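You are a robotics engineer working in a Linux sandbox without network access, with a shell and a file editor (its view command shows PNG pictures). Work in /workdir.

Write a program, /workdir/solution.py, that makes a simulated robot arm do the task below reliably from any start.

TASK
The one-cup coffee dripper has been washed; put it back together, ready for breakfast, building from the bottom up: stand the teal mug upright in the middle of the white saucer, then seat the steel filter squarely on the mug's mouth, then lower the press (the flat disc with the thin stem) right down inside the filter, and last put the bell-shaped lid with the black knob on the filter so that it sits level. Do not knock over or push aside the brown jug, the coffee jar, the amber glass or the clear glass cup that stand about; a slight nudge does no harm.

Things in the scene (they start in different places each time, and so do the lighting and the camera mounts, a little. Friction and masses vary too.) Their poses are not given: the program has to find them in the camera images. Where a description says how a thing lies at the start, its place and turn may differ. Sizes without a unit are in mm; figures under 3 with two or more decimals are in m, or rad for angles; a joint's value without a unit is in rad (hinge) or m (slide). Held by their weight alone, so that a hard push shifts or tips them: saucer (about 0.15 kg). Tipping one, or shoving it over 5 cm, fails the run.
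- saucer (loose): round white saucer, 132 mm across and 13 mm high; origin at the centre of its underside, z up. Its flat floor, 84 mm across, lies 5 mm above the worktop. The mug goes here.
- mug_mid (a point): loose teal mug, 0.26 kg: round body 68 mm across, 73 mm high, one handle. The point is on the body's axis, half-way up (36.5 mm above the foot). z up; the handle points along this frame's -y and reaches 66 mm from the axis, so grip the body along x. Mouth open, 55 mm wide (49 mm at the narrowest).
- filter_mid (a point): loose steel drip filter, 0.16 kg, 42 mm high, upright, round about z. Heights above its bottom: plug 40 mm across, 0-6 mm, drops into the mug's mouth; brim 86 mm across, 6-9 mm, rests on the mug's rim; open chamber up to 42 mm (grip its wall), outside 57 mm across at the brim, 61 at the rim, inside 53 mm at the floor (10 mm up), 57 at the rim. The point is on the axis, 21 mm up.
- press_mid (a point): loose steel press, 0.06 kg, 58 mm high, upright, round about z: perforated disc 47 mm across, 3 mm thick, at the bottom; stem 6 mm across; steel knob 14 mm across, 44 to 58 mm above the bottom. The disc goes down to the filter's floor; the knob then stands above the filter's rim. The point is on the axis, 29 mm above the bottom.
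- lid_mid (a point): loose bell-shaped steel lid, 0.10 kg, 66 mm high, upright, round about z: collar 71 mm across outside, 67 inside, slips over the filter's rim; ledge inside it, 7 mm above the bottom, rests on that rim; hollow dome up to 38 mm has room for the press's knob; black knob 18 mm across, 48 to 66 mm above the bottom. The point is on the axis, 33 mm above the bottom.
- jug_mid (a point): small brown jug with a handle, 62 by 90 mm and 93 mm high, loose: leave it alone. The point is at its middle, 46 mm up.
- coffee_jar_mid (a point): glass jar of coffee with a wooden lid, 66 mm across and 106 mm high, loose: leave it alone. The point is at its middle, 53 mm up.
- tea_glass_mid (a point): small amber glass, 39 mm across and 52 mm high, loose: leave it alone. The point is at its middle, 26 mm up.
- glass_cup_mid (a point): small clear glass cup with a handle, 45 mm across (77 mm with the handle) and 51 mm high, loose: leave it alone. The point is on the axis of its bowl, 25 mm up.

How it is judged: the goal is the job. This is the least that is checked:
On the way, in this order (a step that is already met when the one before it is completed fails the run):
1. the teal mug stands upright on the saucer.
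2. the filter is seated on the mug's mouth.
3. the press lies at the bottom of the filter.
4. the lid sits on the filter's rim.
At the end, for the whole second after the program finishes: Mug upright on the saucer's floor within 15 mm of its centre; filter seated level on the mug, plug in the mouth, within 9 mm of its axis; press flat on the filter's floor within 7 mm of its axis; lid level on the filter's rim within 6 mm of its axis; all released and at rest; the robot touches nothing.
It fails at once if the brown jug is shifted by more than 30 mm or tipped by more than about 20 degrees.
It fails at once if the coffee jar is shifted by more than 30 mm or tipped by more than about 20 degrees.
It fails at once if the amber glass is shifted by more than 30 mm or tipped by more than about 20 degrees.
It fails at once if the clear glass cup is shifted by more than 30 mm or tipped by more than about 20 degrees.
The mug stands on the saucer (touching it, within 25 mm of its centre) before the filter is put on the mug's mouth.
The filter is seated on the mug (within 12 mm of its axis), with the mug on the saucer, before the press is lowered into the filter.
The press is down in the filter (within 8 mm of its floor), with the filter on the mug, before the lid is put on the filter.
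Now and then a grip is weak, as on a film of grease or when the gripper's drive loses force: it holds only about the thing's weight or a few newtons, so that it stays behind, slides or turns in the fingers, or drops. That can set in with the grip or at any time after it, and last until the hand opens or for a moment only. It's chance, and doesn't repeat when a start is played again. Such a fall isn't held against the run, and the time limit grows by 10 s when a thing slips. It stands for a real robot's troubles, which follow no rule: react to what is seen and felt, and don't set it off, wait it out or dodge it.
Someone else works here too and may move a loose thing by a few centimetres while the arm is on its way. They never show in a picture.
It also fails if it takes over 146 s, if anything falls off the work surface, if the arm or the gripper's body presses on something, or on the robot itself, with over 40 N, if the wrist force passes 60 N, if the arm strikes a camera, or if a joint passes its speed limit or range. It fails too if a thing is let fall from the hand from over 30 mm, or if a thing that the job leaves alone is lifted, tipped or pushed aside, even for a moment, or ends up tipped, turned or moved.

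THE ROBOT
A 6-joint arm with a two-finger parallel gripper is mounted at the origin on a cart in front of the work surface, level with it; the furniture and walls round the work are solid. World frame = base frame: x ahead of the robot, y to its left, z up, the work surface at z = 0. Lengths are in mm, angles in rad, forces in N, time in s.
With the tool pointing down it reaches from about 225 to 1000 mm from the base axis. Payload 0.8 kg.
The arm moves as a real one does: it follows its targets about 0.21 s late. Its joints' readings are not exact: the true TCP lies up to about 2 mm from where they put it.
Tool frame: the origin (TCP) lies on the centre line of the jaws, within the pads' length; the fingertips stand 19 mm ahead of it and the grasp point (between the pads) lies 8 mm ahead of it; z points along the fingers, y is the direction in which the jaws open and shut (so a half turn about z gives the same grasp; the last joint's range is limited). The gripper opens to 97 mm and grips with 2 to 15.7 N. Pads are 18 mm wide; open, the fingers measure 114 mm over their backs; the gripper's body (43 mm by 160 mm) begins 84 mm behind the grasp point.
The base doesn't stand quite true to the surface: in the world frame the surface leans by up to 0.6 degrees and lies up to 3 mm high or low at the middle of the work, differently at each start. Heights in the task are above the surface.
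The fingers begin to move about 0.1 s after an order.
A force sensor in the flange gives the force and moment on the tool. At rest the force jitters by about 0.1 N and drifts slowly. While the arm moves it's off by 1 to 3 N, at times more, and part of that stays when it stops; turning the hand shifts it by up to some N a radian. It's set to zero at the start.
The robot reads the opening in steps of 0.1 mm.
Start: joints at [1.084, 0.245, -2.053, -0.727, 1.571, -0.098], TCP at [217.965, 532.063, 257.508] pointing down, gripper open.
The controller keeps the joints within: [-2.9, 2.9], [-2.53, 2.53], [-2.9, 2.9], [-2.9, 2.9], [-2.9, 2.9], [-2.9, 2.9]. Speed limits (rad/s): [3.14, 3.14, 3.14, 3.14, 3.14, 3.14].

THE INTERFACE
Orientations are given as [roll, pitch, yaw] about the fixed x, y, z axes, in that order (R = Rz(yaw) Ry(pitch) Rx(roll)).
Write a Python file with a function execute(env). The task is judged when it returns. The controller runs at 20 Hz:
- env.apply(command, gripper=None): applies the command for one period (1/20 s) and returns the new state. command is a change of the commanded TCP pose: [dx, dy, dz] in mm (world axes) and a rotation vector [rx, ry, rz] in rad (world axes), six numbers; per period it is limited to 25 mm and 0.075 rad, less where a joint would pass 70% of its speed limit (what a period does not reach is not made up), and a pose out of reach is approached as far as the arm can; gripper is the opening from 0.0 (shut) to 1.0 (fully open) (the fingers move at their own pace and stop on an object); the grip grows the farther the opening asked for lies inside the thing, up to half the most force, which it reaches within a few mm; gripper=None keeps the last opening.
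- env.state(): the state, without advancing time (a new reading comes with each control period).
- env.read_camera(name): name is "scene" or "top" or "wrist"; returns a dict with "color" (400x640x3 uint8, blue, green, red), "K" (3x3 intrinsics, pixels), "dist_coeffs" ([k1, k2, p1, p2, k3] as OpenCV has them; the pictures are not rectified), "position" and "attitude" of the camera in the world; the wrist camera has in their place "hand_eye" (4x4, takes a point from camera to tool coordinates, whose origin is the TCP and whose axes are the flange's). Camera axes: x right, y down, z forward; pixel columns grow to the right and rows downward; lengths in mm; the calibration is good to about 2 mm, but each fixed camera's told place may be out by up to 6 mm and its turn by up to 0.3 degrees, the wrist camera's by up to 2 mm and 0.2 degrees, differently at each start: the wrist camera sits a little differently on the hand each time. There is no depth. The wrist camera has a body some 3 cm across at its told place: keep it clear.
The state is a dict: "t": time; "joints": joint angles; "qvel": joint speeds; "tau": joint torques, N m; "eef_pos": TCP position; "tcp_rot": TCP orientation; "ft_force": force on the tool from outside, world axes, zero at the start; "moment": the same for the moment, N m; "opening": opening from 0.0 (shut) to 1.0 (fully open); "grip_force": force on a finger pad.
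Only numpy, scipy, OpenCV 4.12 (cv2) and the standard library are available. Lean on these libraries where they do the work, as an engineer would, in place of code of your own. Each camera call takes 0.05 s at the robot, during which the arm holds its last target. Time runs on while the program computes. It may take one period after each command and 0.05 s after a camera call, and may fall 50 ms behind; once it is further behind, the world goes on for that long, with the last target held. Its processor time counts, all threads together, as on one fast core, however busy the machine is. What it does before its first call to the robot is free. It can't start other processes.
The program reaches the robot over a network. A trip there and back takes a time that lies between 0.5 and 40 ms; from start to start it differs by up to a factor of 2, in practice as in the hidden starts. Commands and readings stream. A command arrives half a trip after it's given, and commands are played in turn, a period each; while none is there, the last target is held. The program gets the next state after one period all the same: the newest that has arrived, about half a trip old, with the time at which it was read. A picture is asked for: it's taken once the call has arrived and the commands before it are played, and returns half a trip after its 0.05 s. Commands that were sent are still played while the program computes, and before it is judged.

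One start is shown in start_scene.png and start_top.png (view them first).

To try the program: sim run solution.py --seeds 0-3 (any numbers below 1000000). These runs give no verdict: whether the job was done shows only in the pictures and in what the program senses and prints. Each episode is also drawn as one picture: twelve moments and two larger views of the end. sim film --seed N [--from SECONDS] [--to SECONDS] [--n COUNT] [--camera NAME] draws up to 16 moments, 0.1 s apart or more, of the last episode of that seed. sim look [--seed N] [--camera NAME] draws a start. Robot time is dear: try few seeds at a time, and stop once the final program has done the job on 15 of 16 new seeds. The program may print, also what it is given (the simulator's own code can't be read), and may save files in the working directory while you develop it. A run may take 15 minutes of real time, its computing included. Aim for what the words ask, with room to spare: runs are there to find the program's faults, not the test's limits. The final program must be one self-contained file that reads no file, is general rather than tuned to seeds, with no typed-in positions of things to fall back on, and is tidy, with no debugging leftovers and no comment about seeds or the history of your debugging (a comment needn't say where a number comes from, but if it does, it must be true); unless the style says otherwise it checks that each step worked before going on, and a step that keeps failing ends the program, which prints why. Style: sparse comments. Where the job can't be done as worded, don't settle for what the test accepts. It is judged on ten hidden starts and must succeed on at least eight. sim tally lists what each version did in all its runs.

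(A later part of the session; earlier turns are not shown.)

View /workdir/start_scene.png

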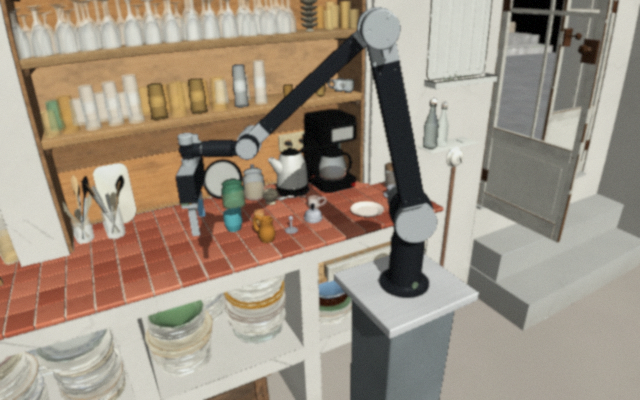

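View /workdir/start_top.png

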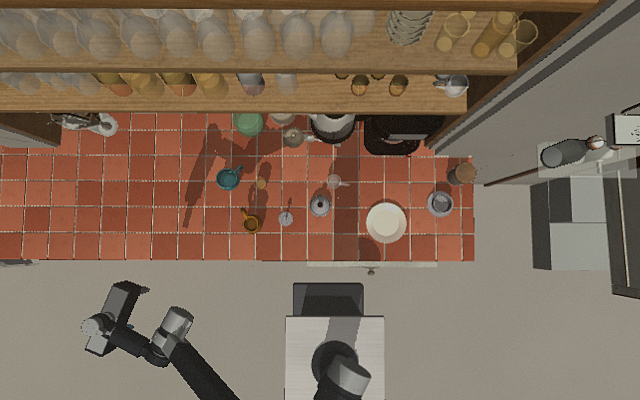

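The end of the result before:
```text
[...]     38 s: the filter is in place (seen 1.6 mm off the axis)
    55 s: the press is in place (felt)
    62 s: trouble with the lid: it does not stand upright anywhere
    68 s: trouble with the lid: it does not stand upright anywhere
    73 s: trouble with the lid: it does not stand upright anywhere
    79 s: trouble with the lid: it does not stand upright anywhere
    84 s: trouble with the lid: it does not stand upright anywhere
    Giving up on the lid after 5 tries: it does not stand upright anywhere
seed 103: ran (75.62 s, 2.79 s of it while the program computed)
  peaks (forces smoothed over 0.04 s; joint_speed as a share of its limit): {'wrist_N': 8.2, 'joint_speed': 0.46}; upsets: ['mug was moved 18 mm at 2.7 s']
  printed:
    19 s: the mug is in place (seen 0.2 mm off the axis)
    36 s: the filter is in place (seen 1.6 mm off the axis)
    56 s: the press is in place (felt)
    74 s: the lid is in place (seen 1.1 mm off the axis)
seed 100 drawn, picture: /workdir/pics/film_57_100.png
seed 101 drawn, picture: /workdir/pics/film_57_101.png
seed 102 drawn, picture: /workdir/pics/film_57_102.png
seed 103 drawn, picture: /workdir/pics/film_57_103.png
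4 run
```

```bash
cd /workdir; cat > mkdev.py <<'E'
import sys
open('dev.py','w').write(open('solution.py').read()+(open(sys.argv[1]).read() if len(sys.argv)>1 else '')+open('hooks.py').read())
E
cat > probe.py <<'E'
def execute(env):
    j=Job(env);print(j.where,j.scores);j.locate(STEPS[3])
E
python3 mkdev.py probe.py; sim run dev.py --seeds 102; python3 - <<'E'
from show import *
L=load(20);sheet([cv2.resize(r['color'],None,fx=1.5,fy=1.5,interpolation=cv2.INTER_CUBIC) for k,r,s in L['shots']][:2],2)
E
```

View /workdir/m.png

View /workdir/pics/film_57_102.png

```text
seed 102: ran (4.76 s, 0.23 s of it while the program computed)
  peaks (forces smoothed over 0.04 s; joint_speed as a share of its limit): {'wrist_N': 0.67, 'joint_speed': 0.22}; upsets: ['mug was moved 26 mm at 1.8 s']
  printed:
    {'saucer': array([ 417.6, -309.5,    0. ]), 'mug': array([490.4, 235.1,   0. ]), 'jug': array([573.7, 446.6,   0. ]), 'jar': array([ 592.6, -387.2,    0. ]), 'filter': array([ 516.9, -133.8,    0. ]), 'lid': array([598.6,  79.6,   0. ]), 'press': array([522.2, -22.3,   0. ]), 'amber glass': array([584.7, 253.5,   0. ]), 'glass cup': array([609.3, -36.2,   0. ])} {'saucer': np.float32(0.86979806), 'mug': np.float32(0.82659966), 'jug': np.float32(0.45528823), 'jar': np.float32(0.60298765), 'filter': np.float32(0.9611159), 'lid': np.float32(0.9028916), 'press': np.float32(0.9260897), 'amber glass': np.float32(0.5964307), 'glass cup': np.float32(0.608229)}
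      3.4 #0 lid r20 [593.8  75.2  -5.2] d [-4.7 -4.4 -5.2] sup 0.94 tilt 0.00 open 97.0 yaw 0.9
    log 20 key 4327294
seed 102 drawn, picture: /workdir/pics/film_58_102.png
1 run
```

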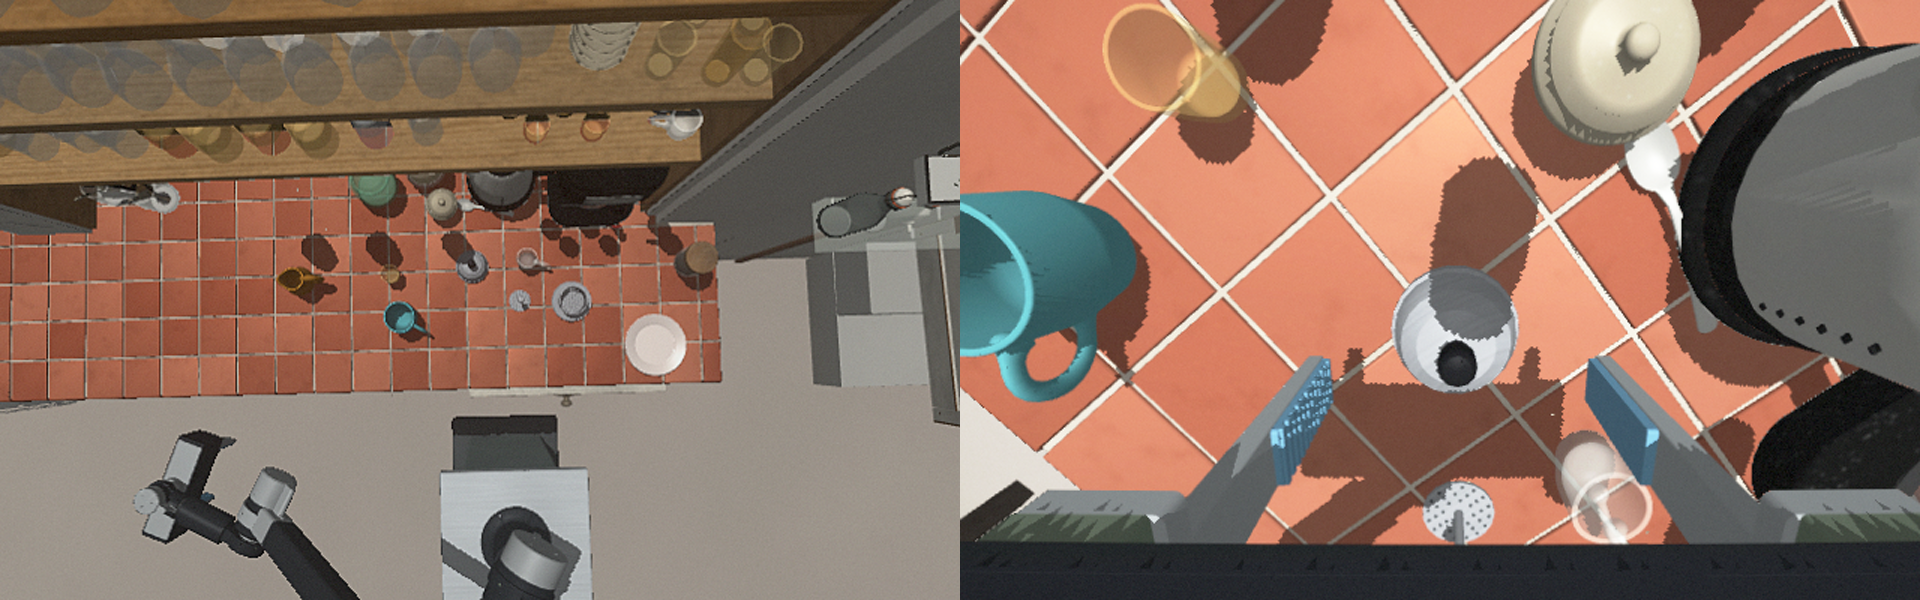

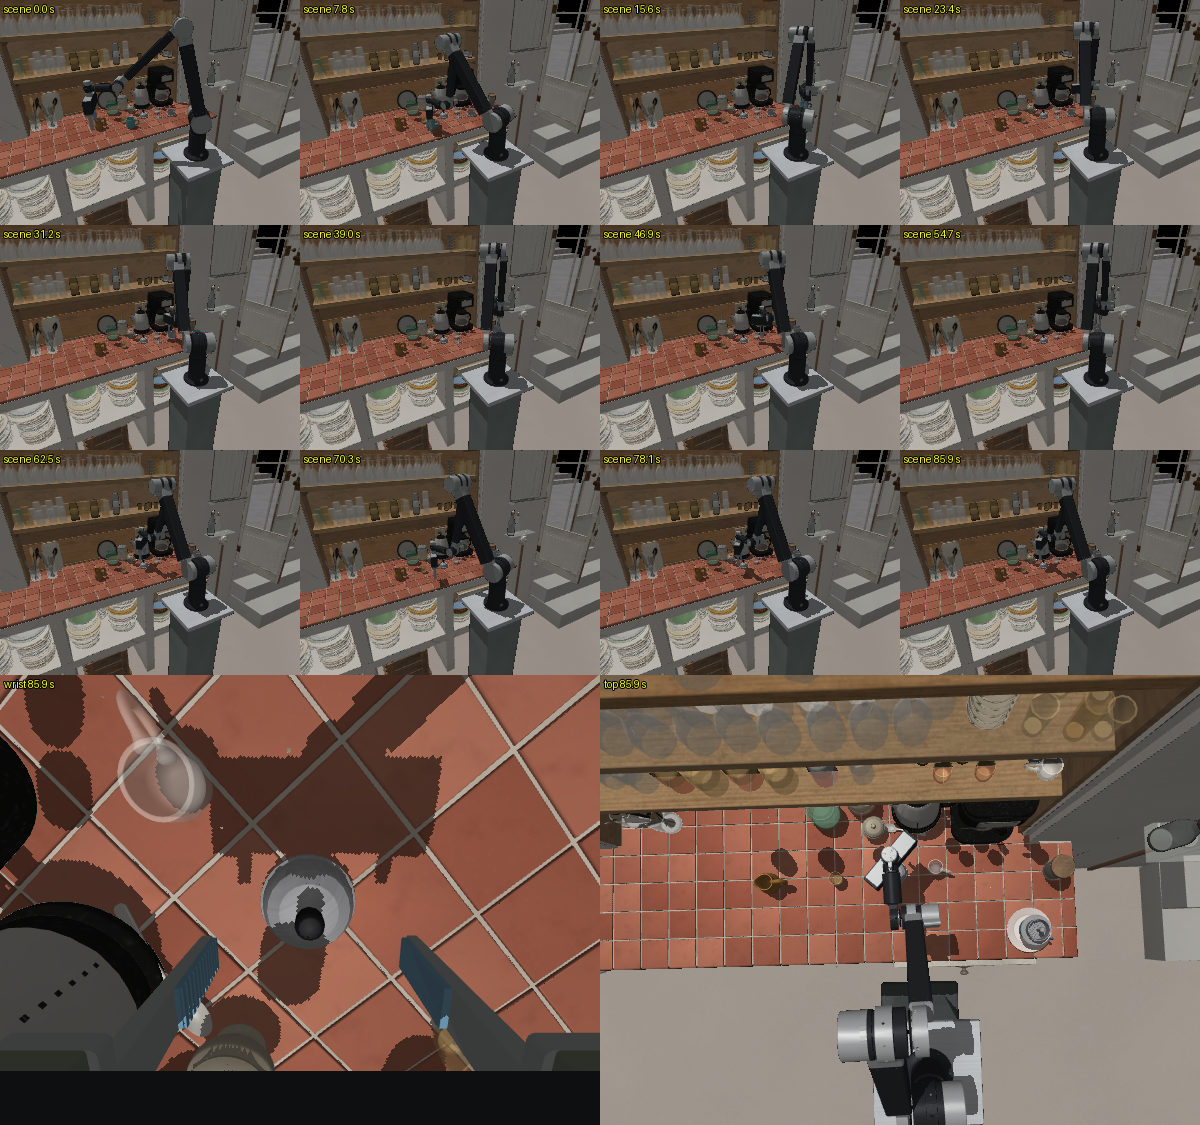

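```bash
cd /workdir; cat > probe.py <<'E'
def execute(env):
    j=Job(env);p=j.where['lid']
    for y in (-1.7,-2.1,-2.4):
        j.travel(p[:2],105,y);fit_outline(j.arm.wrist_view(),KINDS['lid'],p,20,8)
E
python3 mkdev.py probe.py; sim run dev.py --seeds 102; cat > t6.py <<'E'
from show import *
k=replace(KINDS['lid'],black=0)
for n in range(22):
    L=load(n);o=[]
    for F in L['fits']:
      if F[1]=='lid':
        v=view(L,F);f=fit_outline(v,k,F[2],F[7],8,0.01);_,uv,_,sort=project_outline(v,k,f.position,np.eye(3))
        body=sample(v.image,(0.85*uv+0.15*uv.mean(0))[sort==0][None]).mean(-1)
        old=sample(v.image,(v.project(f.position+(0,0,58))+box((-3,0,3),(-3,0,3),0)[:,:2])[None])
        spot=sample(v.image,v.project(f.position+box(np.linspace(-6,6,5),np.linspace(-6,6,5),57))[None]).mean(-1)
        o.append('%.2f/%.2f'%(np.median(old)/np.median(body),np.percentile(spot,25)/np.percentile(body,70)))
    print(n,*o)
E
python3 t6.py
```

```text
seed 102: ran (8.2 s, 0.3 s of it while the program computed)
  peaks (forces smoothed over 0.04 s; joint_speed as a share of its limit): {'wrist_N': 0.53, 'joint_speed': 0.26}; upsets: ['mug was moved 26 mm at 2.1 s']
  printed:
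      4.5 #0 lid r20 [593.5  74.4  -5.2] d [-5.  -5.3 -5.2] sup 0.91 tilt 0.00 open 97.0 yaw -1.7
      5.7 #1 lid r20 [593.2  74.5  -4.9] d [-5.3 -5.2 -4.9] sup 0.47 tilt 0.00 open 97.0 yaw -2.1
      6.8 #2 lid r20 [593.   74.6  -5.3] d [-5.5 -5.  -5.3] sup 0.47 tilt 0.00 open 97.0 yaw -2.4
    log 21 key 4327294
seed 102 drawn, picture: /workdir/pics/film_59_102.png
1 run
0 0.34/0.14 0.19/0.14 0.28/0.14 0.21/0.14 0.35/0.21
1 0.53/0.39 0.35/0.29 0.32/0.27 0.32/0.26 0.49/0.36
2 0.29/0.24 0.28/0.23 0.27/0.21 0.27/0.20 0.28/0.23
3 0.34/0.31 0.37/0.30 0.34/0.30 0.32/0.29 0.39/0.35
4 0.21/0.11 0.20/0.13 0.22/0.12 0.19/0.10 0.21/0.12
5 0.38/0.15 0.37/0.15 0.35/0.17 0.34/0.17 0.37/0.08
6 0.21/0.15 0.18/0.13 0.20/0.11 0.19/0.12 0.39/0.14
7 0.20/0.08 0.21/0.14 0.24/0.15 0.12/0.12 0.19/0.12
8
9 0.55/0.45 0.56/0.44 0.52/0.37 0.52/0.39 0.59/0.40
10 0.18/0.13 0.16/0.10 0.18/0.11 0.18/0.13 0.16/0.12 0.19/0.14 0.16/0.12
11 0.32/0.17 0.33/0.25 0.31/0.15 0.32/0.21 0.69/0.69 1.31/0.78 1.45/0.90 0.94/0.57 0.91/0.57 0.97/0.67 1.17/0.56 1.17/0.56 0.97/0.61 1.12/0.71 1.12/0.71 0.70/0.68 1.14/0.74 1.14/0.74 1.01/0.93 0.82/0.69 1.56/0.95 1.50/0.74 1.55/0.75 0.97/0.63 0.97/0.63 1.10/0.59
12
13 0.27/0.15 0.35/0.14 0.37/0.14 0.36/0.18 0.26/0.13
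14 0.25/0.17 0.31/0.20 0.25/0.16 0.25/0.15 0.30/0.16 0.31/0.20 0.21/0.14 0.22/0.17 0.23/0.17
15 0.37/0.30 0.34/0.27 0.34/0.28 0.38/0.31 0.40/0.34
16 0.36/0.14 0.35/0.22 0.37/0.24 0.74/0.26 0.47/0.15
17 0.30/0.19 0.37/0.22 0.32/0.17 0.30/0.16 0.36/0.21
18 0.36/0.23 0.40/0.26 0.41/0.26 0.39/0.26 0.33/0.23
19 0.27/0.14 0.29/0.14 0.21/0.15 0.17/0.10 0.14/0.09
20 0.37/0.19
21 0.63/0.18 0.73/0.19 0.73/0.17
```

```bash
cd /workdir; python3 - <<'E'
s=open('solution.py').read()
def rep(a,b,n=1):
    global s
    assert s.count(a)==n,(s.count(a),a); s=s.replace(a,b)
a=s.index('    if kind.black:\n');b=s.index('    return Fit(start + change')
s=s[:a]+'''    if kind.black:
        # Percentiles, since the knob may glint while the body lies in shadow.
        across = np.linspace(-6, 6, 5)
        spot = sample(view.image, view.project(position + box(across, across, kind.black) @ attitude.T)[None])
        body = sample(view.image, (0.85 * uv + 0.15 * uv.mean(0))[None, sort == 0])
        if np.percentile(spot.mean(-1), 25) > 0.6 * np.percentile(body.mean(-1), 70):
            support /= 2
'''+s[b:]
rep("black=58","black=57")
rep('''        self.where, self.scores = {}, {}
''','''        self.blind = []     # yaws from which this step's pictures were of no use
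        self.where, self.scores = {}, {}
''')
rep('''    def refresh(self''','''    def blindness(self, yaws):
        """A cost that makes the next try look from elsewhere, in another light."""
        return sum(5 * np.exp(-((yaws - yaw) / 0.5) ** 2) for yaw in self.blind)

    def refresh(self''')
rep('''hand_discs(step.opening), around)
''','''hand_discs(step.opening), around) + self.blindness(yaws)
''')
rep('''discs, self.others(step.name))
''','''discs, self.others(step.name)) + self.blindness(yaws)
''')
rep('''            if fit.support < kind.least:
                return None
''','''            if fit.support < kind.least:
                self.blind.append(arm.pose[3])
                return None
''')
rep('''            raise Trouble("its handle does not show")''','''            self.blind.append(arm.pose[3])
            raise Trouble("its handle does not show")''')
rep('''            arm.move_z(above, 100)
''','''            self.blind.append(arm.pose[3])
            arm.move_z(above, 100)
''')
rep('''            raise Trouble("it has slid''','''            self.blind.append(self.arm.pose[3])
            raise Trouble("it has slid''')
rep('''        if not sound:
''','''        if not sound:
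            self.blind.append(self.arm.pose[3])
''')
rep('''                self.built += 1
''','''                self.built += 1
                if self.built > furthest:
                    furthest, self.blind = self.built, []
''')
rep("        tries = {step.name: 0 for step in STEPS}\n","        tries, furthest = {step.name: 0 for step in STEPS}, 0\n")
open('solution.py','w').write(s)
E
awk 'length>120{print FNR}' solution.py; md5sum solution.py; sim run solution.py --seeds 102,200-202
```

```text
aedf98cf4550a40509b1f5faccff393a  solution.py
seed 102: ran (74.22 s, 2.14 s of it while the program computed)
  peaks (forces smoothed over 0.04 s; joint_speed as a share of its limit): {'wrist_N': 9.56, 'joint_speed': 0.46}; upsets: ['mug was moved 26 mm at 2.0 s']
  printed:
    21 s: the mug is in place (seen 1.7 mm off the axis)
    38 s: the filter is in place (seen 1.7 mm off the axis)
    54 s: the press is in place (felt)
    73 s: the lid is in place (seen 3.5 mm off the axis)
seed 200: ran (75.59 s, 2.0 s of it while the program computed)
  peaks (forces smoothed over 0.04 s; joint_speed as a share of its limit): {'wrist_N': 6.07, 'joint_speed': 0.28}
  printed:
    19 s: the mug is in place (seen 1.9 mm off the axis)
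    38 s: the filter is in place (seen 1.4 mm off the axis)
    58 s: the press is in place (felt)
    74 s: the lid is in place (seen 0.7 mm off the axis)
seed 201: ran (72.83 s, 1.97 s of it while the program computed)
  peaks (forces smoothed over 0.04 s; joint_speed as a share of its limit): {'wrist_N': 6.4, 'joint_speed': 0.26}
  printed:
    19 s: the mug is in place (seen 2.0 mm off the axis)
    40 s: the filter is in place (seen 1.1 mm off the axis)
    55 s: the press is in place (felt)
    71 s: the lid is in place (seen 1.1 mm off the axis)
seed 202: ran (71.07 s, 1.82 s of it while the program computed)
  peaks (forces smoothed over 0.04 s; joint_speed as a share of its limit): {'wrist_N': 8.26, 'joint_speed': 0.29}
  printed:
    19 s: the mug is in place (seen 1.9 mm off the axis)
    34 s: the filter is in place (seen 1.9 mm off the axis)
    51 s: the press is in place (felt)
    70 s: the lid is in place (seen 1.3 mm off the axis)
seed 102 drawn, picture: /workdir/pics/film_63_102.png
seed 200 drawn, picture: /workdir/pics/film_63_200.png
seed 201 drawn, picture: /workdir/pics/film_63_201.png
seed 202 drawn, picture: /workdir/pics/film_63_202.png
4 run
```

```bash
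cd /workdir; sim film --seed 102 --from 66.2 --to 74.2 --n 6 --camera wrist; python3 -c "
import cv2,numpy as np
ims=[cv2.imread(f'pics/film_63_{s}.png')[675:,:] for s in (102,200,201,202)]
cv2.imwrite('m.png',np.vstack([np.hstack(ims[:2]),np.hstack(ims[2:])]))"; ls -t pics | head -1
```

View /workdir/m.png

```text
picture: /workdir/pics/part_1_102.png
part_1_102.png
```

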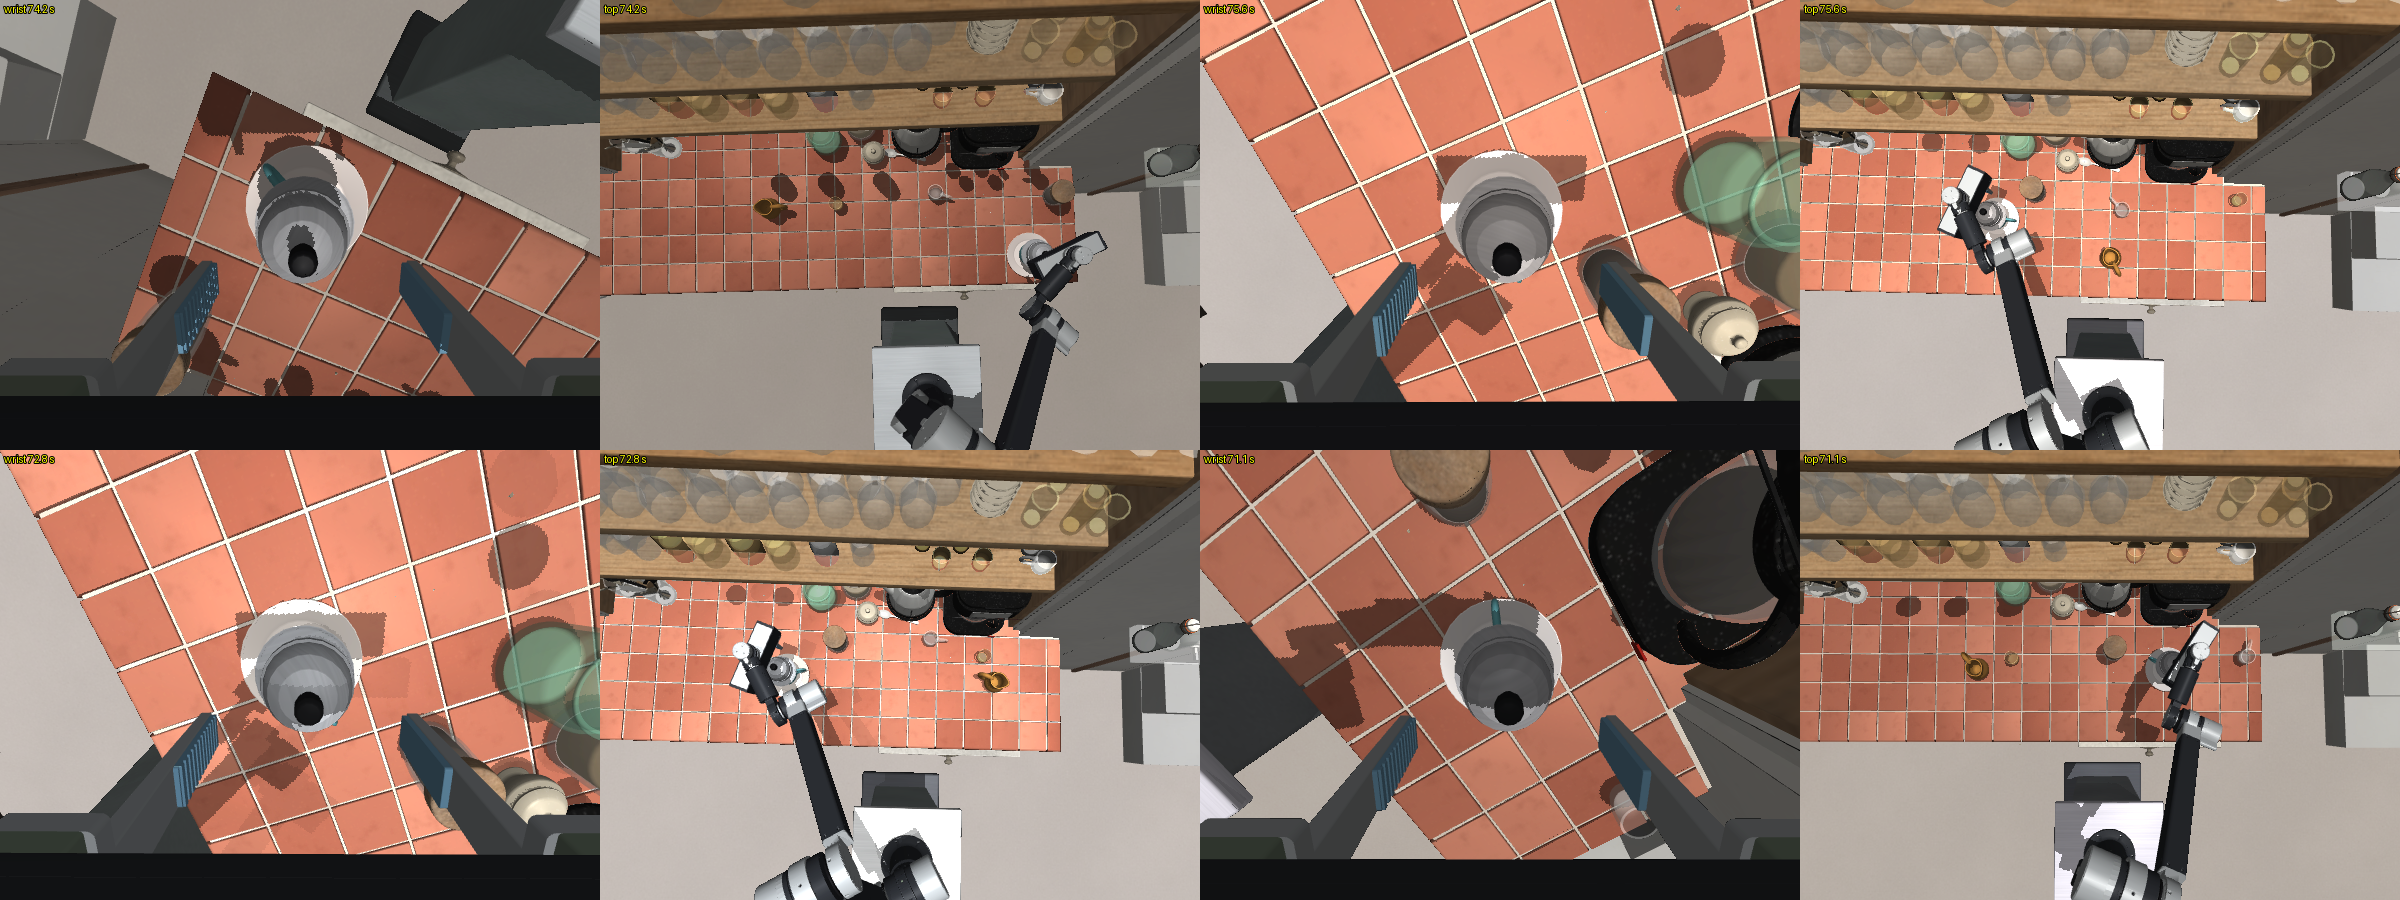

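```bash
cd /workdir; python3 mkdev.py; sim run dev.py --seeds 102 | tail -13; python3 - <<'E'
from show import *
L=load(22);n=len(L['fits'])
sheet([draw(view(L,F),F[1],Fit(*F[3:6]),f'{i} {F[1]} {F[5]:.2f}',600) for i in range(n-3,n) for F in [L['fits'][i]]],3)
E
```

View /workdir/m.png

```text
      48.2 #17 press r6 [ 503.  -289.1  123.9] d [0.2 0.2 2. ] sup 0.98 tilt 0.01 open 13.7 yaw -2.9
      48.2 #18 filter r16 [ 411.9 -315.9   64.4] d [-0.9 -0.  -0.3] sup 0.82 tilt 0.00 open 13.7 yaw -2.9
    54 s: the press is in place (felt)
      56.9 #19 lid r20 [593.1  74.8  -5.3] d [-5.5 -4.8 -5.3] sup 0.96 tilt 0.00 open 97.0 yaw -2.8
      60.0 #20 lid r10 [593.   74.7  -4.2] d [-0.  -0.2  1. ] sup 0.87 tilt 0.00 open 44.0 yaw -2.8
      62.0 #21 lid r6 [592.1  74.9  12.1] d [0.2 0.2 1. ] sup 0.91 tilt 0.02 open 17.7 yaw -2.8
      65.9 #22 lid r6 [ 508.7 -272.2  149.3] d [0.2 0.2 1.4] sup 0.91 tilt 0.02 open 17.7 yaw -2.7
      65.9 #23 filter r16 [ 411.9 -316.    64. ] d [-0.  -0.1 -0.4] sup 0.83 tilt 0.00 open 17.7 yaw -2.7
      73.0 #24 lid r14 [ 412.8 -317.6   97.6] d [ 0.9 -1.6 -1.4] sup 0.77 tilt 0.01 open 97.0 yaw -2.7
    73 s: the lid is in place (seen 1.9 mm off the axis)
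    log 22 key 4327294
seed 102 drawn, picture: /workdir/pics/film_64_102.png
1 run
```

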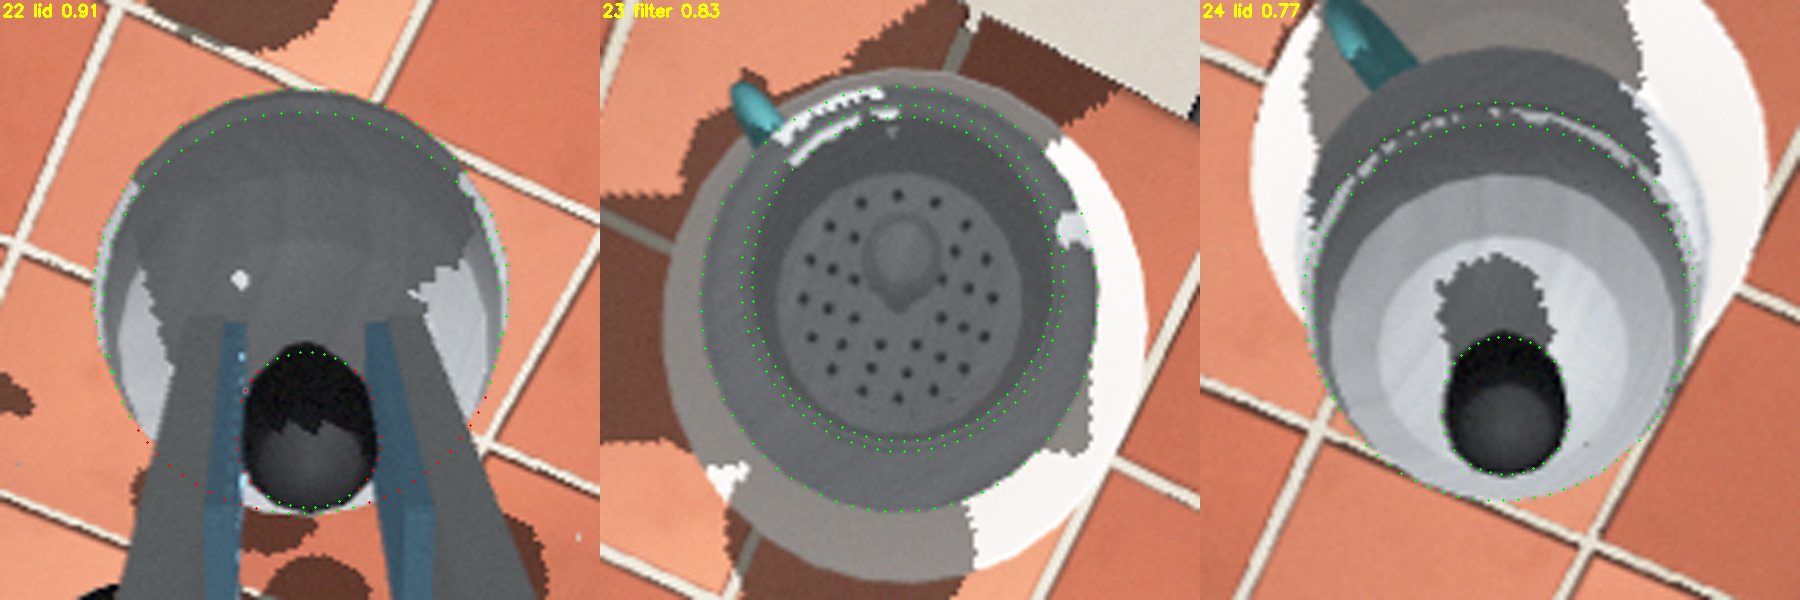

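```bash
cd /workdir; sim run solution.py --seeds 203-206 | grep -v drawn
```

```text
seed 203: ran (101.51 s, 4.18 s of it while the program computed)
  peaks (forces smoothed over 0.04 s; joint_speed as a share of its limit): {'wrist_N': 23.85, 'joint_speed': 0.42}; upsets: ['mug was moved 23 mm at 1.8 s']
  printed:
    20 s: the mug is in place (seen 2.5 mm off the axis)
    37 s: the filter is in place (seen 0.4 mm off the axis)
    55 s: the press is in place (felt)
    61 s: trouble with the lid: it does not stand upright anywhere
    75 s: trouble with the lid: it does not stand upright anywhere
    82 s: trouble with the lid: it does not stand upright anywhere
    91 s: trouble with the lid: it does not stand upright anywhere
    100 s: trouble with the lid: it does not stand upright anywhere
    Giving up on the lid after 5 tries: it does not stand upright anywhere
seed 204: ran (68.73 s, 1.83 s of it while the program computed)
  peaks (forces smoothed over 0.04 s; joint_speed as a share of its limit): {'wrist_N': 9.71, 'joint_speed': 0.44}
  printed:
    19 s: the mug is in place (seen 2.1 mm off the axis)
    34 s: the filter is in place (seen 1.4 mm off the axis)
    51 s: the press is in place (felt)
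    67 s: the lid is in place (seen 0.5 mm off the axis)
seed 205: ran (75.73 s, 2.01 s of it while the program computed)
  peaks (forces smoothed over 0.04 s; joint_speed as a share of its limit): {'wrist_N': 7.72, 'joint_speed': 0.3}; upsets: ['mug was moved 21 mm at 2.6 s']
  printed:
    21 s: the mug is in place (seen 1.4 mm off the axis)
    39 s: the filter is in place (seen 1.1 mm off the axis)
    59 s: the press is in place (felt)
    74 s: the lid is in place (seen 0.6 mm off the axis)
seed 206: ran (72.64 s, 2.07 s of it while the program computed)
  peaks (forces smoothed over 0.04 s; joint_speed as a share of its limit): {'wrist_N': 9.15, 'joint_speed': 0.39}; upsets: ['mug was moved 22 mm at 3.6 s']
  printed:
    21 s: the mug is in place (seen 0.9 mm off the axis)
    38 s: the filter is in place (seen 1.1 mm off the axis)
    53 s: the press is in place (felt)
    71 s: the lid is in place (seen 1.0 mm off the axis)
4 run
```

```bash
cd /workdir; cat > probe.py <<'E'
def execute(env):
    j=Job(env);print(j.where,j.scores);j.locate(STEPS[3])
E
python3 mkdev.py probe.py; sim run dev.py --seeds 203; python3 - <<'E'
from show import *
L=load(23);sheet([cv2.resize(r['color'],None,fx=1.5,fy=1.5,interpolation=cv2.INTER_CUBIC) for k,r,s in L['shots']][:2],2)
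E
cp $(ls -tr pics/film_*_203.png | head -1) m2.png
```

View /workdir/m.png

View /workdir/m2.png

```text
seed 203: ran (5.53 s, 0.33 s of it while the program computed)
  peaks (forces smoothed over 0.04 s; joint_speed as a share of its limit): {'wrist_N': 0.82, 'joint_speed': 0.32}; upsets: ['mug was moved 23 mm at 1.9 s']
  printed:
    {'saucer': array([ 419.8, -125.8,    0. ]), 'mug': array([431.1, 354.1,   0. ]), 'jug': array([531.3, 100.9,   0. ]), 'jar': array([587.4, 296.9,   0. ]), 'filter': array([ 561.3, -121.1,    0. ]), 'lid': array([ 456.9, -272.1,    0. ]), 'press': array([546.9, 216.9,   0. ]), 'amber glass': array([ 576.6, -367.1,    0. ]), 'glass cup': array([557.,  11.,   0.])} {'saucer': np.float32(0.8643653), 'mug': np.float32(0.8873452), 'jug': np.float32(0.82886684), 'jar': np.float32(0.6821494), 'filter': np.float32(0.95119715), 'lid': np.float32(0.9345728), 'press': np.float32(0.9679594), 'amber glass': np.float32(0.61924386), 'glass cup': np.float32(0.7139396)}
      4.2 #0 lid r20 [ 457.8 -283.2   -0.2] d [  0.8 -11.1  -0.2] sup 0.93 tilt 0.00 open 97.0 yaw 1.1
    log 23 key 3936375
seed 203 drawn, picture: /workdir/pics/film_69_203.png
1 run
```

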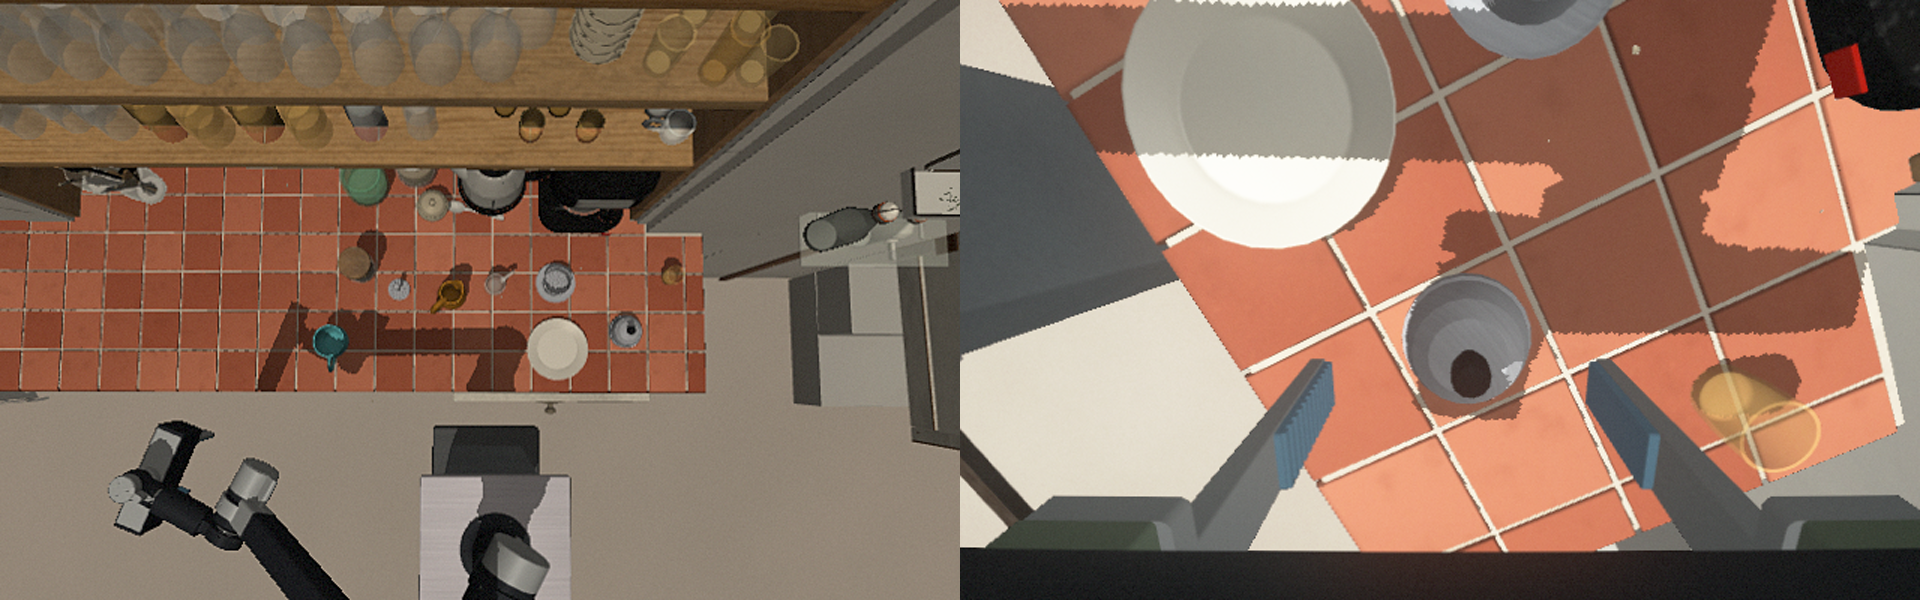

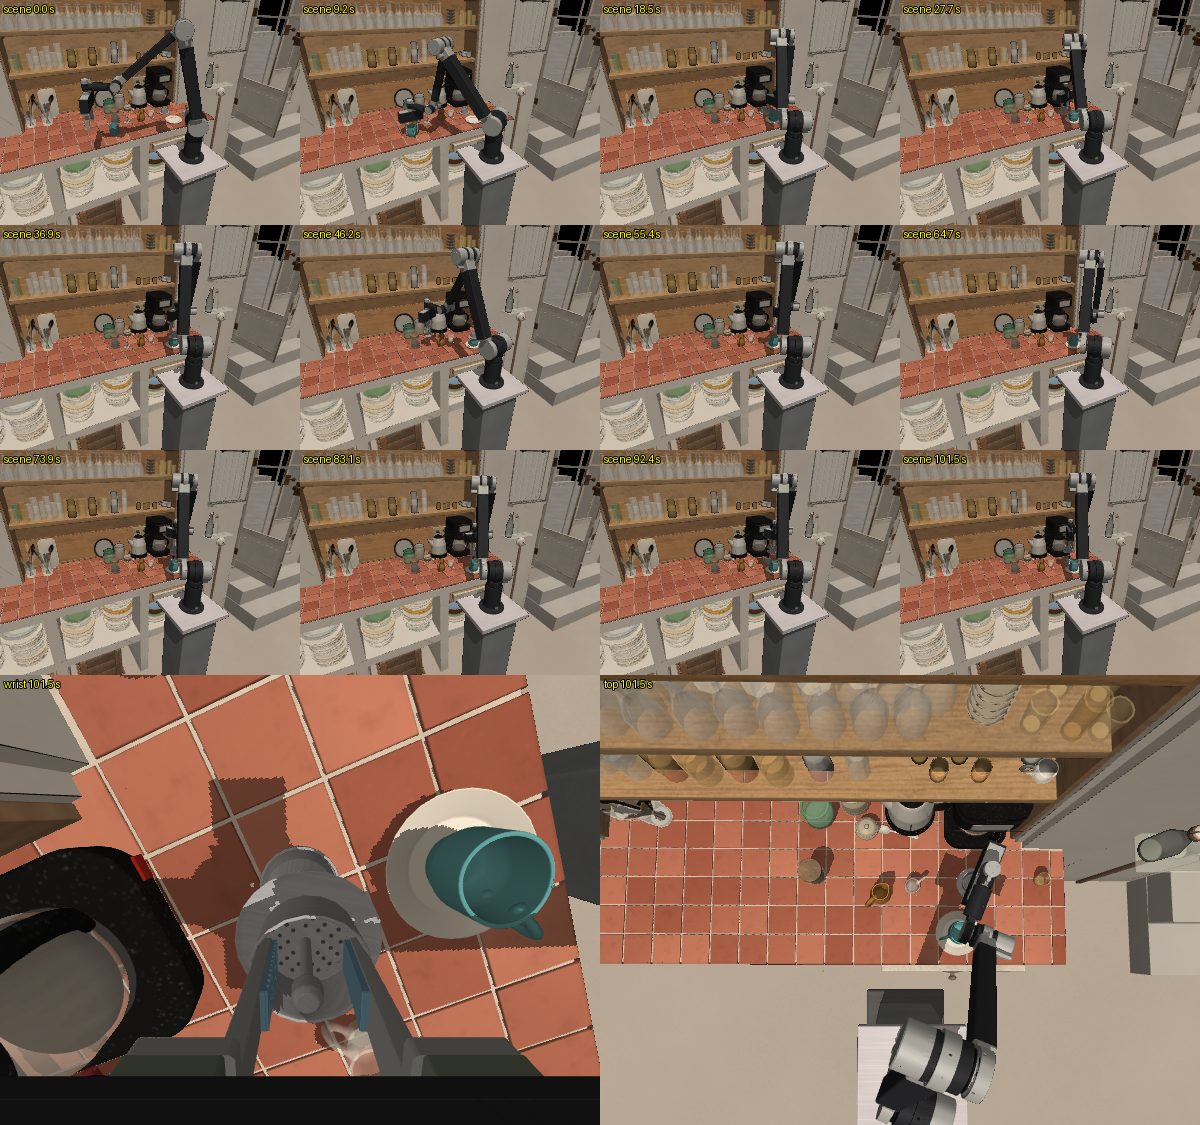

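```bash
cd /workdir; python3 mkdev.py; sim run dev.py --seeds 203 | awk 'NR<4 || ($1+0>36 && $1+0<62)'; python3 tr.py 24 51 57 2 | tail -62
```

```text
seed 203: ran (88.07 s, 3.27 s of it while the program computed)
  peaks (forces smoothed over 0.04 s; joint_speed as a share of its limit): {'wrist_N': 10.79, 'joint_speed': 0.43}; upsets: ['mug was moved 23 mm at 1.9 s']
  printed:
      36.1 #12 filter r14 [ 420.8 -135.2   71.9] d [ 0.4 -0.3  0.1] sup 0.84 tilt 0.05 open 97.0 yaw -2.8
      38.4 #13 press r20 [549.7 208.9  -4.2] d [ 2.8 -8.1 -4.2] sup 0.98 tilt 0.00 open 97.0 yaw -2.6
      42.2 #14 press r10 [550.  209.5  -3.9] d [0.2 0.6 0.3] sup 0.96 tilt 0.00 open 40.0 yaw -2.5
      44.1 #15 press r6 [548.7 208.7  14.2] d [-0.1  0.1  3. ] sup 0.96 tilt 0.01 open 13.5 yaw -2.5
      48.0 #16 press r6 [497.7 -81.5 131.6] d [0.  0.1 2.1] sup 0.92 tilt 0.01 open 13.5 yaw -2.5
      48.0 #17 filter r16 [ 419.5 -135.2   70.8] d [-1.3  0.  -1. ] sup 0.87 tilt 0.00 open 13.5 yaw -2.5
    54 s: the press is in place (felt)
      56.6 #18 lid r20 [ 458.  -281.5    0.2] d [ 1.  -9.4  0.2] sup 0.88 tilt 0.00 open 97.0 yaw -2.5
      59.5 #19 lid r10 [ 458.  -281.3    1.1] d [0.1 0.2 1. ] sup 0.92 tilt 0.00 open 44.0 yaw -2.5
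      61.4 #20 lid r6 [ 457.2 -281.    18.1] d [0.1 0.1 1.5] sup 0.92 tilt 0.01 open 17.7 yaw -2.5
51.09 [ 419.3 -135.4  153.1] dz -1.20 [ 4.   2.4 -0.5] 13.5 7.8
51.19 [ 419.3 -135.4  150.7] dz -1.20 [ 5.   2.1 -0.9] 13.5 7.8
51.29 [ 419.3 -135.4  148.3] dz -1.19 [ 4.6  1.5 -1.2] 13.5 7.8
51.39 [ 419.3 -135.4  145.9] dz -0.77 [ 4.7  2.4 -1. ] 13.5 7.8
51.49 [ 419.2 -135.4  143.7] dz 0.14 [ 4.2  2.  -1.3] 13.5 7.8
51.59 [ 419.1 -135.3  142.2] dz 0.08 [ 4.7  2.4 -1.1] 13.5 7.8
51.69 [ 419.2 -135.3  141.8] dz 0.00 [ 4.7  2.1 -1.4] 13.5 7.8
51.79 [ 419.3 -135.4  141.8] dz -0.13 [ 4.6  2.  -1.4] 13.5 7.8
51.89 [ 419.3 -135.4  141.8] dz -0.50 [ 4.9  2.2 -1.2] 13.5 7.8
51.99 [ 419.3 -135.4  141.4] dz -0.48 [ 5.1  2.2 -1. ] 13.5 7.8
52.09 [ 419.3 -135.4  140.6] dz -0.45 [ 5.1  2.5 -1.3] 13.5 7.8
52.19 [ 419.3 -135.4  139.7] dz -0.45 [ 4.2  2.4 -0.9] 13.5 7.9
52.29 [ 419.2 -135.4  138.8] dz -0.45 [ 4.7  2.1 -0.8] 13.5 7.8
52.39 [ 419.2 -135.4  137.9] dz -0.45 [ 4.2  2.  -1.3] 13.5 7.8
52.49 [ 419.3 -135.4  137. ] dz -0.45 [ 4.7  2.  -0.8] 13.5 7.8
52.59 [ 419.3 -135.4  136.1] dz -0.45 [ 5.   2.1 -0.6] 13.5 7.9
52.69 [ 419.3 -135.5  135.3] dz -0.45 [4.3 1.9 1.2] 13.5 7.8
52.79 [ 420.  -135.9  135.1] dz 3.31 [3.3 3.5 7.2] 13.5 7.9
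52.89 [ 420.2 -136.   135.1] dz 0.00 [3.  3.5 7.8] 13.5 7.9
52.99 [ 420.1 -136.   135.1] dz 0.00 [3.  3.4 8.3] 13.5 7.9
53.09 [ 419.1 -135.5  134.2] dz 0.00 [4.6 1.9 0.4] 22.8 0.0
53.19 [ 418.7 -135.4  133.9] dz 0.00 [ 4.8  1.4 -0. ] 35.1 0.3
53.29 [ 418.6 -135.3  133.8] dz 0.00 [5.3 1.8 0.4] 37.6 3.6
53.39 [ 418.5 -135.2  134.2] dz 0.00 [3.9 2.2 1.3] 37.8 1.9
53.49 [ 418.7 -135.3  135. ] dz 0.33 [ 4.9  1.9 -0.2] 38.0 0.0
53.59 [ 418.7 -135.4  135.6] dz 1.72 [4.5 2.1 0.6] 38.0 0.0
53.69 [ 418.3 -135.2  136.5] dz 3.29 [5.  1.6 0.1] 38.0 0.0
53.79 [ 417.1 -134.6  138.9] dz 4.70 [ 4.4  1.9 -1.3] 38.0 0.0
53.89 [ 415.9 -134.   144.1] dz 4.97 [ 4.4  2.5 -1.5] 38.0 0.0
53.99 [ 417.2 -134.6  152.9] dz 2.96 [ 4.8  2.7 -0.4] 38.0 0.0
54.09 [ 417.8 -134.9  161.7] dz 1.43 [ 4.9  1.6 -0.3] 38.0 0.0
54.19 [ 418.4 -135.2  168.5] dz 0.08 [ 5.   1.7 -0. ] 38.0 0.0
54.29 [ 418.9 -135.4  172.4] dz -0.28 [ 4.5  1.1 -0.4] 38.0 0.0
54.39 [ 418.9 -135.5  173.6] dz -0.02 [ 4.4  1.8 -0.4] 38.0 0.0
54.66 [ 419.  -135.5  173.8] dz -0.03 [ 4.5  1.9 -0.2] 38.0 0.0
54.76 [ 419.5 -136.1  174.3] dz -0.05 [ 4.5  2.8 -0.5] 47.2 0.0
54.86 [ 421.4 -141.5  176.3] dz -0.05 [4.5 3.2 0.9] 61.4 0.0
54.96 [ 425.4 -154.2  177.6] dz -0.41 [4.7 3.4 0.1] 76.2 0.0
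55.06 [ 431.2 -174.5  176.8] dz -1.59 [ 4.9  3.1 -0.4] 90.9 0.0
55.16 [ 438.8 -200.6  175.6] dz -1.19 [2.7 2.4 0.1] 96.3 0.0
55.26 [ 446.2 -227.2  173.6] dz -1.19 [5.5 0.9 0.1] 97.0 0.0
55.36 [ 451.7 -248.8  171.2] dz -1.13 [ 4.   2.4 -0.7] 97.0 0.0
55.46 [ 455.  -262.9  168.2] dz -0.12 [ 5.3  1.5 -0.4] 97.0 0.0
55.56 [ 456.  -269.2  165.2] dz 0.17 [ 4.5  2.  -0.8] 97.0 0.0
55.66 [ 456.2 -270.9  163.7] dz -0.75 [ 4.   2.3 -0.3] 97.0 0.0
55.76 [ 456.3 -271.3  163.1] dz -3.92 [4.1 2.6 0.3] 97.0 0.0
55.86 [ 457.  -271.9  161.4] dz -7.28 [3.9 2.2 0.6] 97.0 0.0
55.96 [ 459.2 -273.7  156.2] dz -7.88 [4.1 2.1 0. ] 97.0 0.0
56.06 [ 460.6 -274.9  145.2] dz -5.59 [4.4 2.9 1. ] 97.0 0.0
56.16 [ 460.3 -274.6  131.4] dz -1.51 [5.8 1.8 0. ] 97.0 0.0
56.26 [ 459.6 -274.2  120.4] dz 0.72 [ 4.1  1.6 -1.1] 97.0 0.0
56.36 [ 458.3 -273.3  114.5] dz 0.16 [ 4.4  1.6 -0.8] 97.0 0.0
56.46 [ 457.8 -272.9  113. ] dz 0.00 [ 4.6  1.9 -0.2] 97.0 0.0
56.67 [ 457.2 -272.5  112.6] dz 0.00 [4.3 1.8 0.1] 97.0 0.0
56.77 [ 457.1 -272.5  112.4] dz 0.00 [4.7 2.4 0.2] 93.8 0.0
56.87 [ 456.6 -273.   111.9] dz 0.00 [ 4.8  2.1 -0.3] 80.9 0.0
56.97 [ 455.6 -274.3  111.1] dz 0.00 [ 3.9  1.2 -0.7] 66.3 0.0
```

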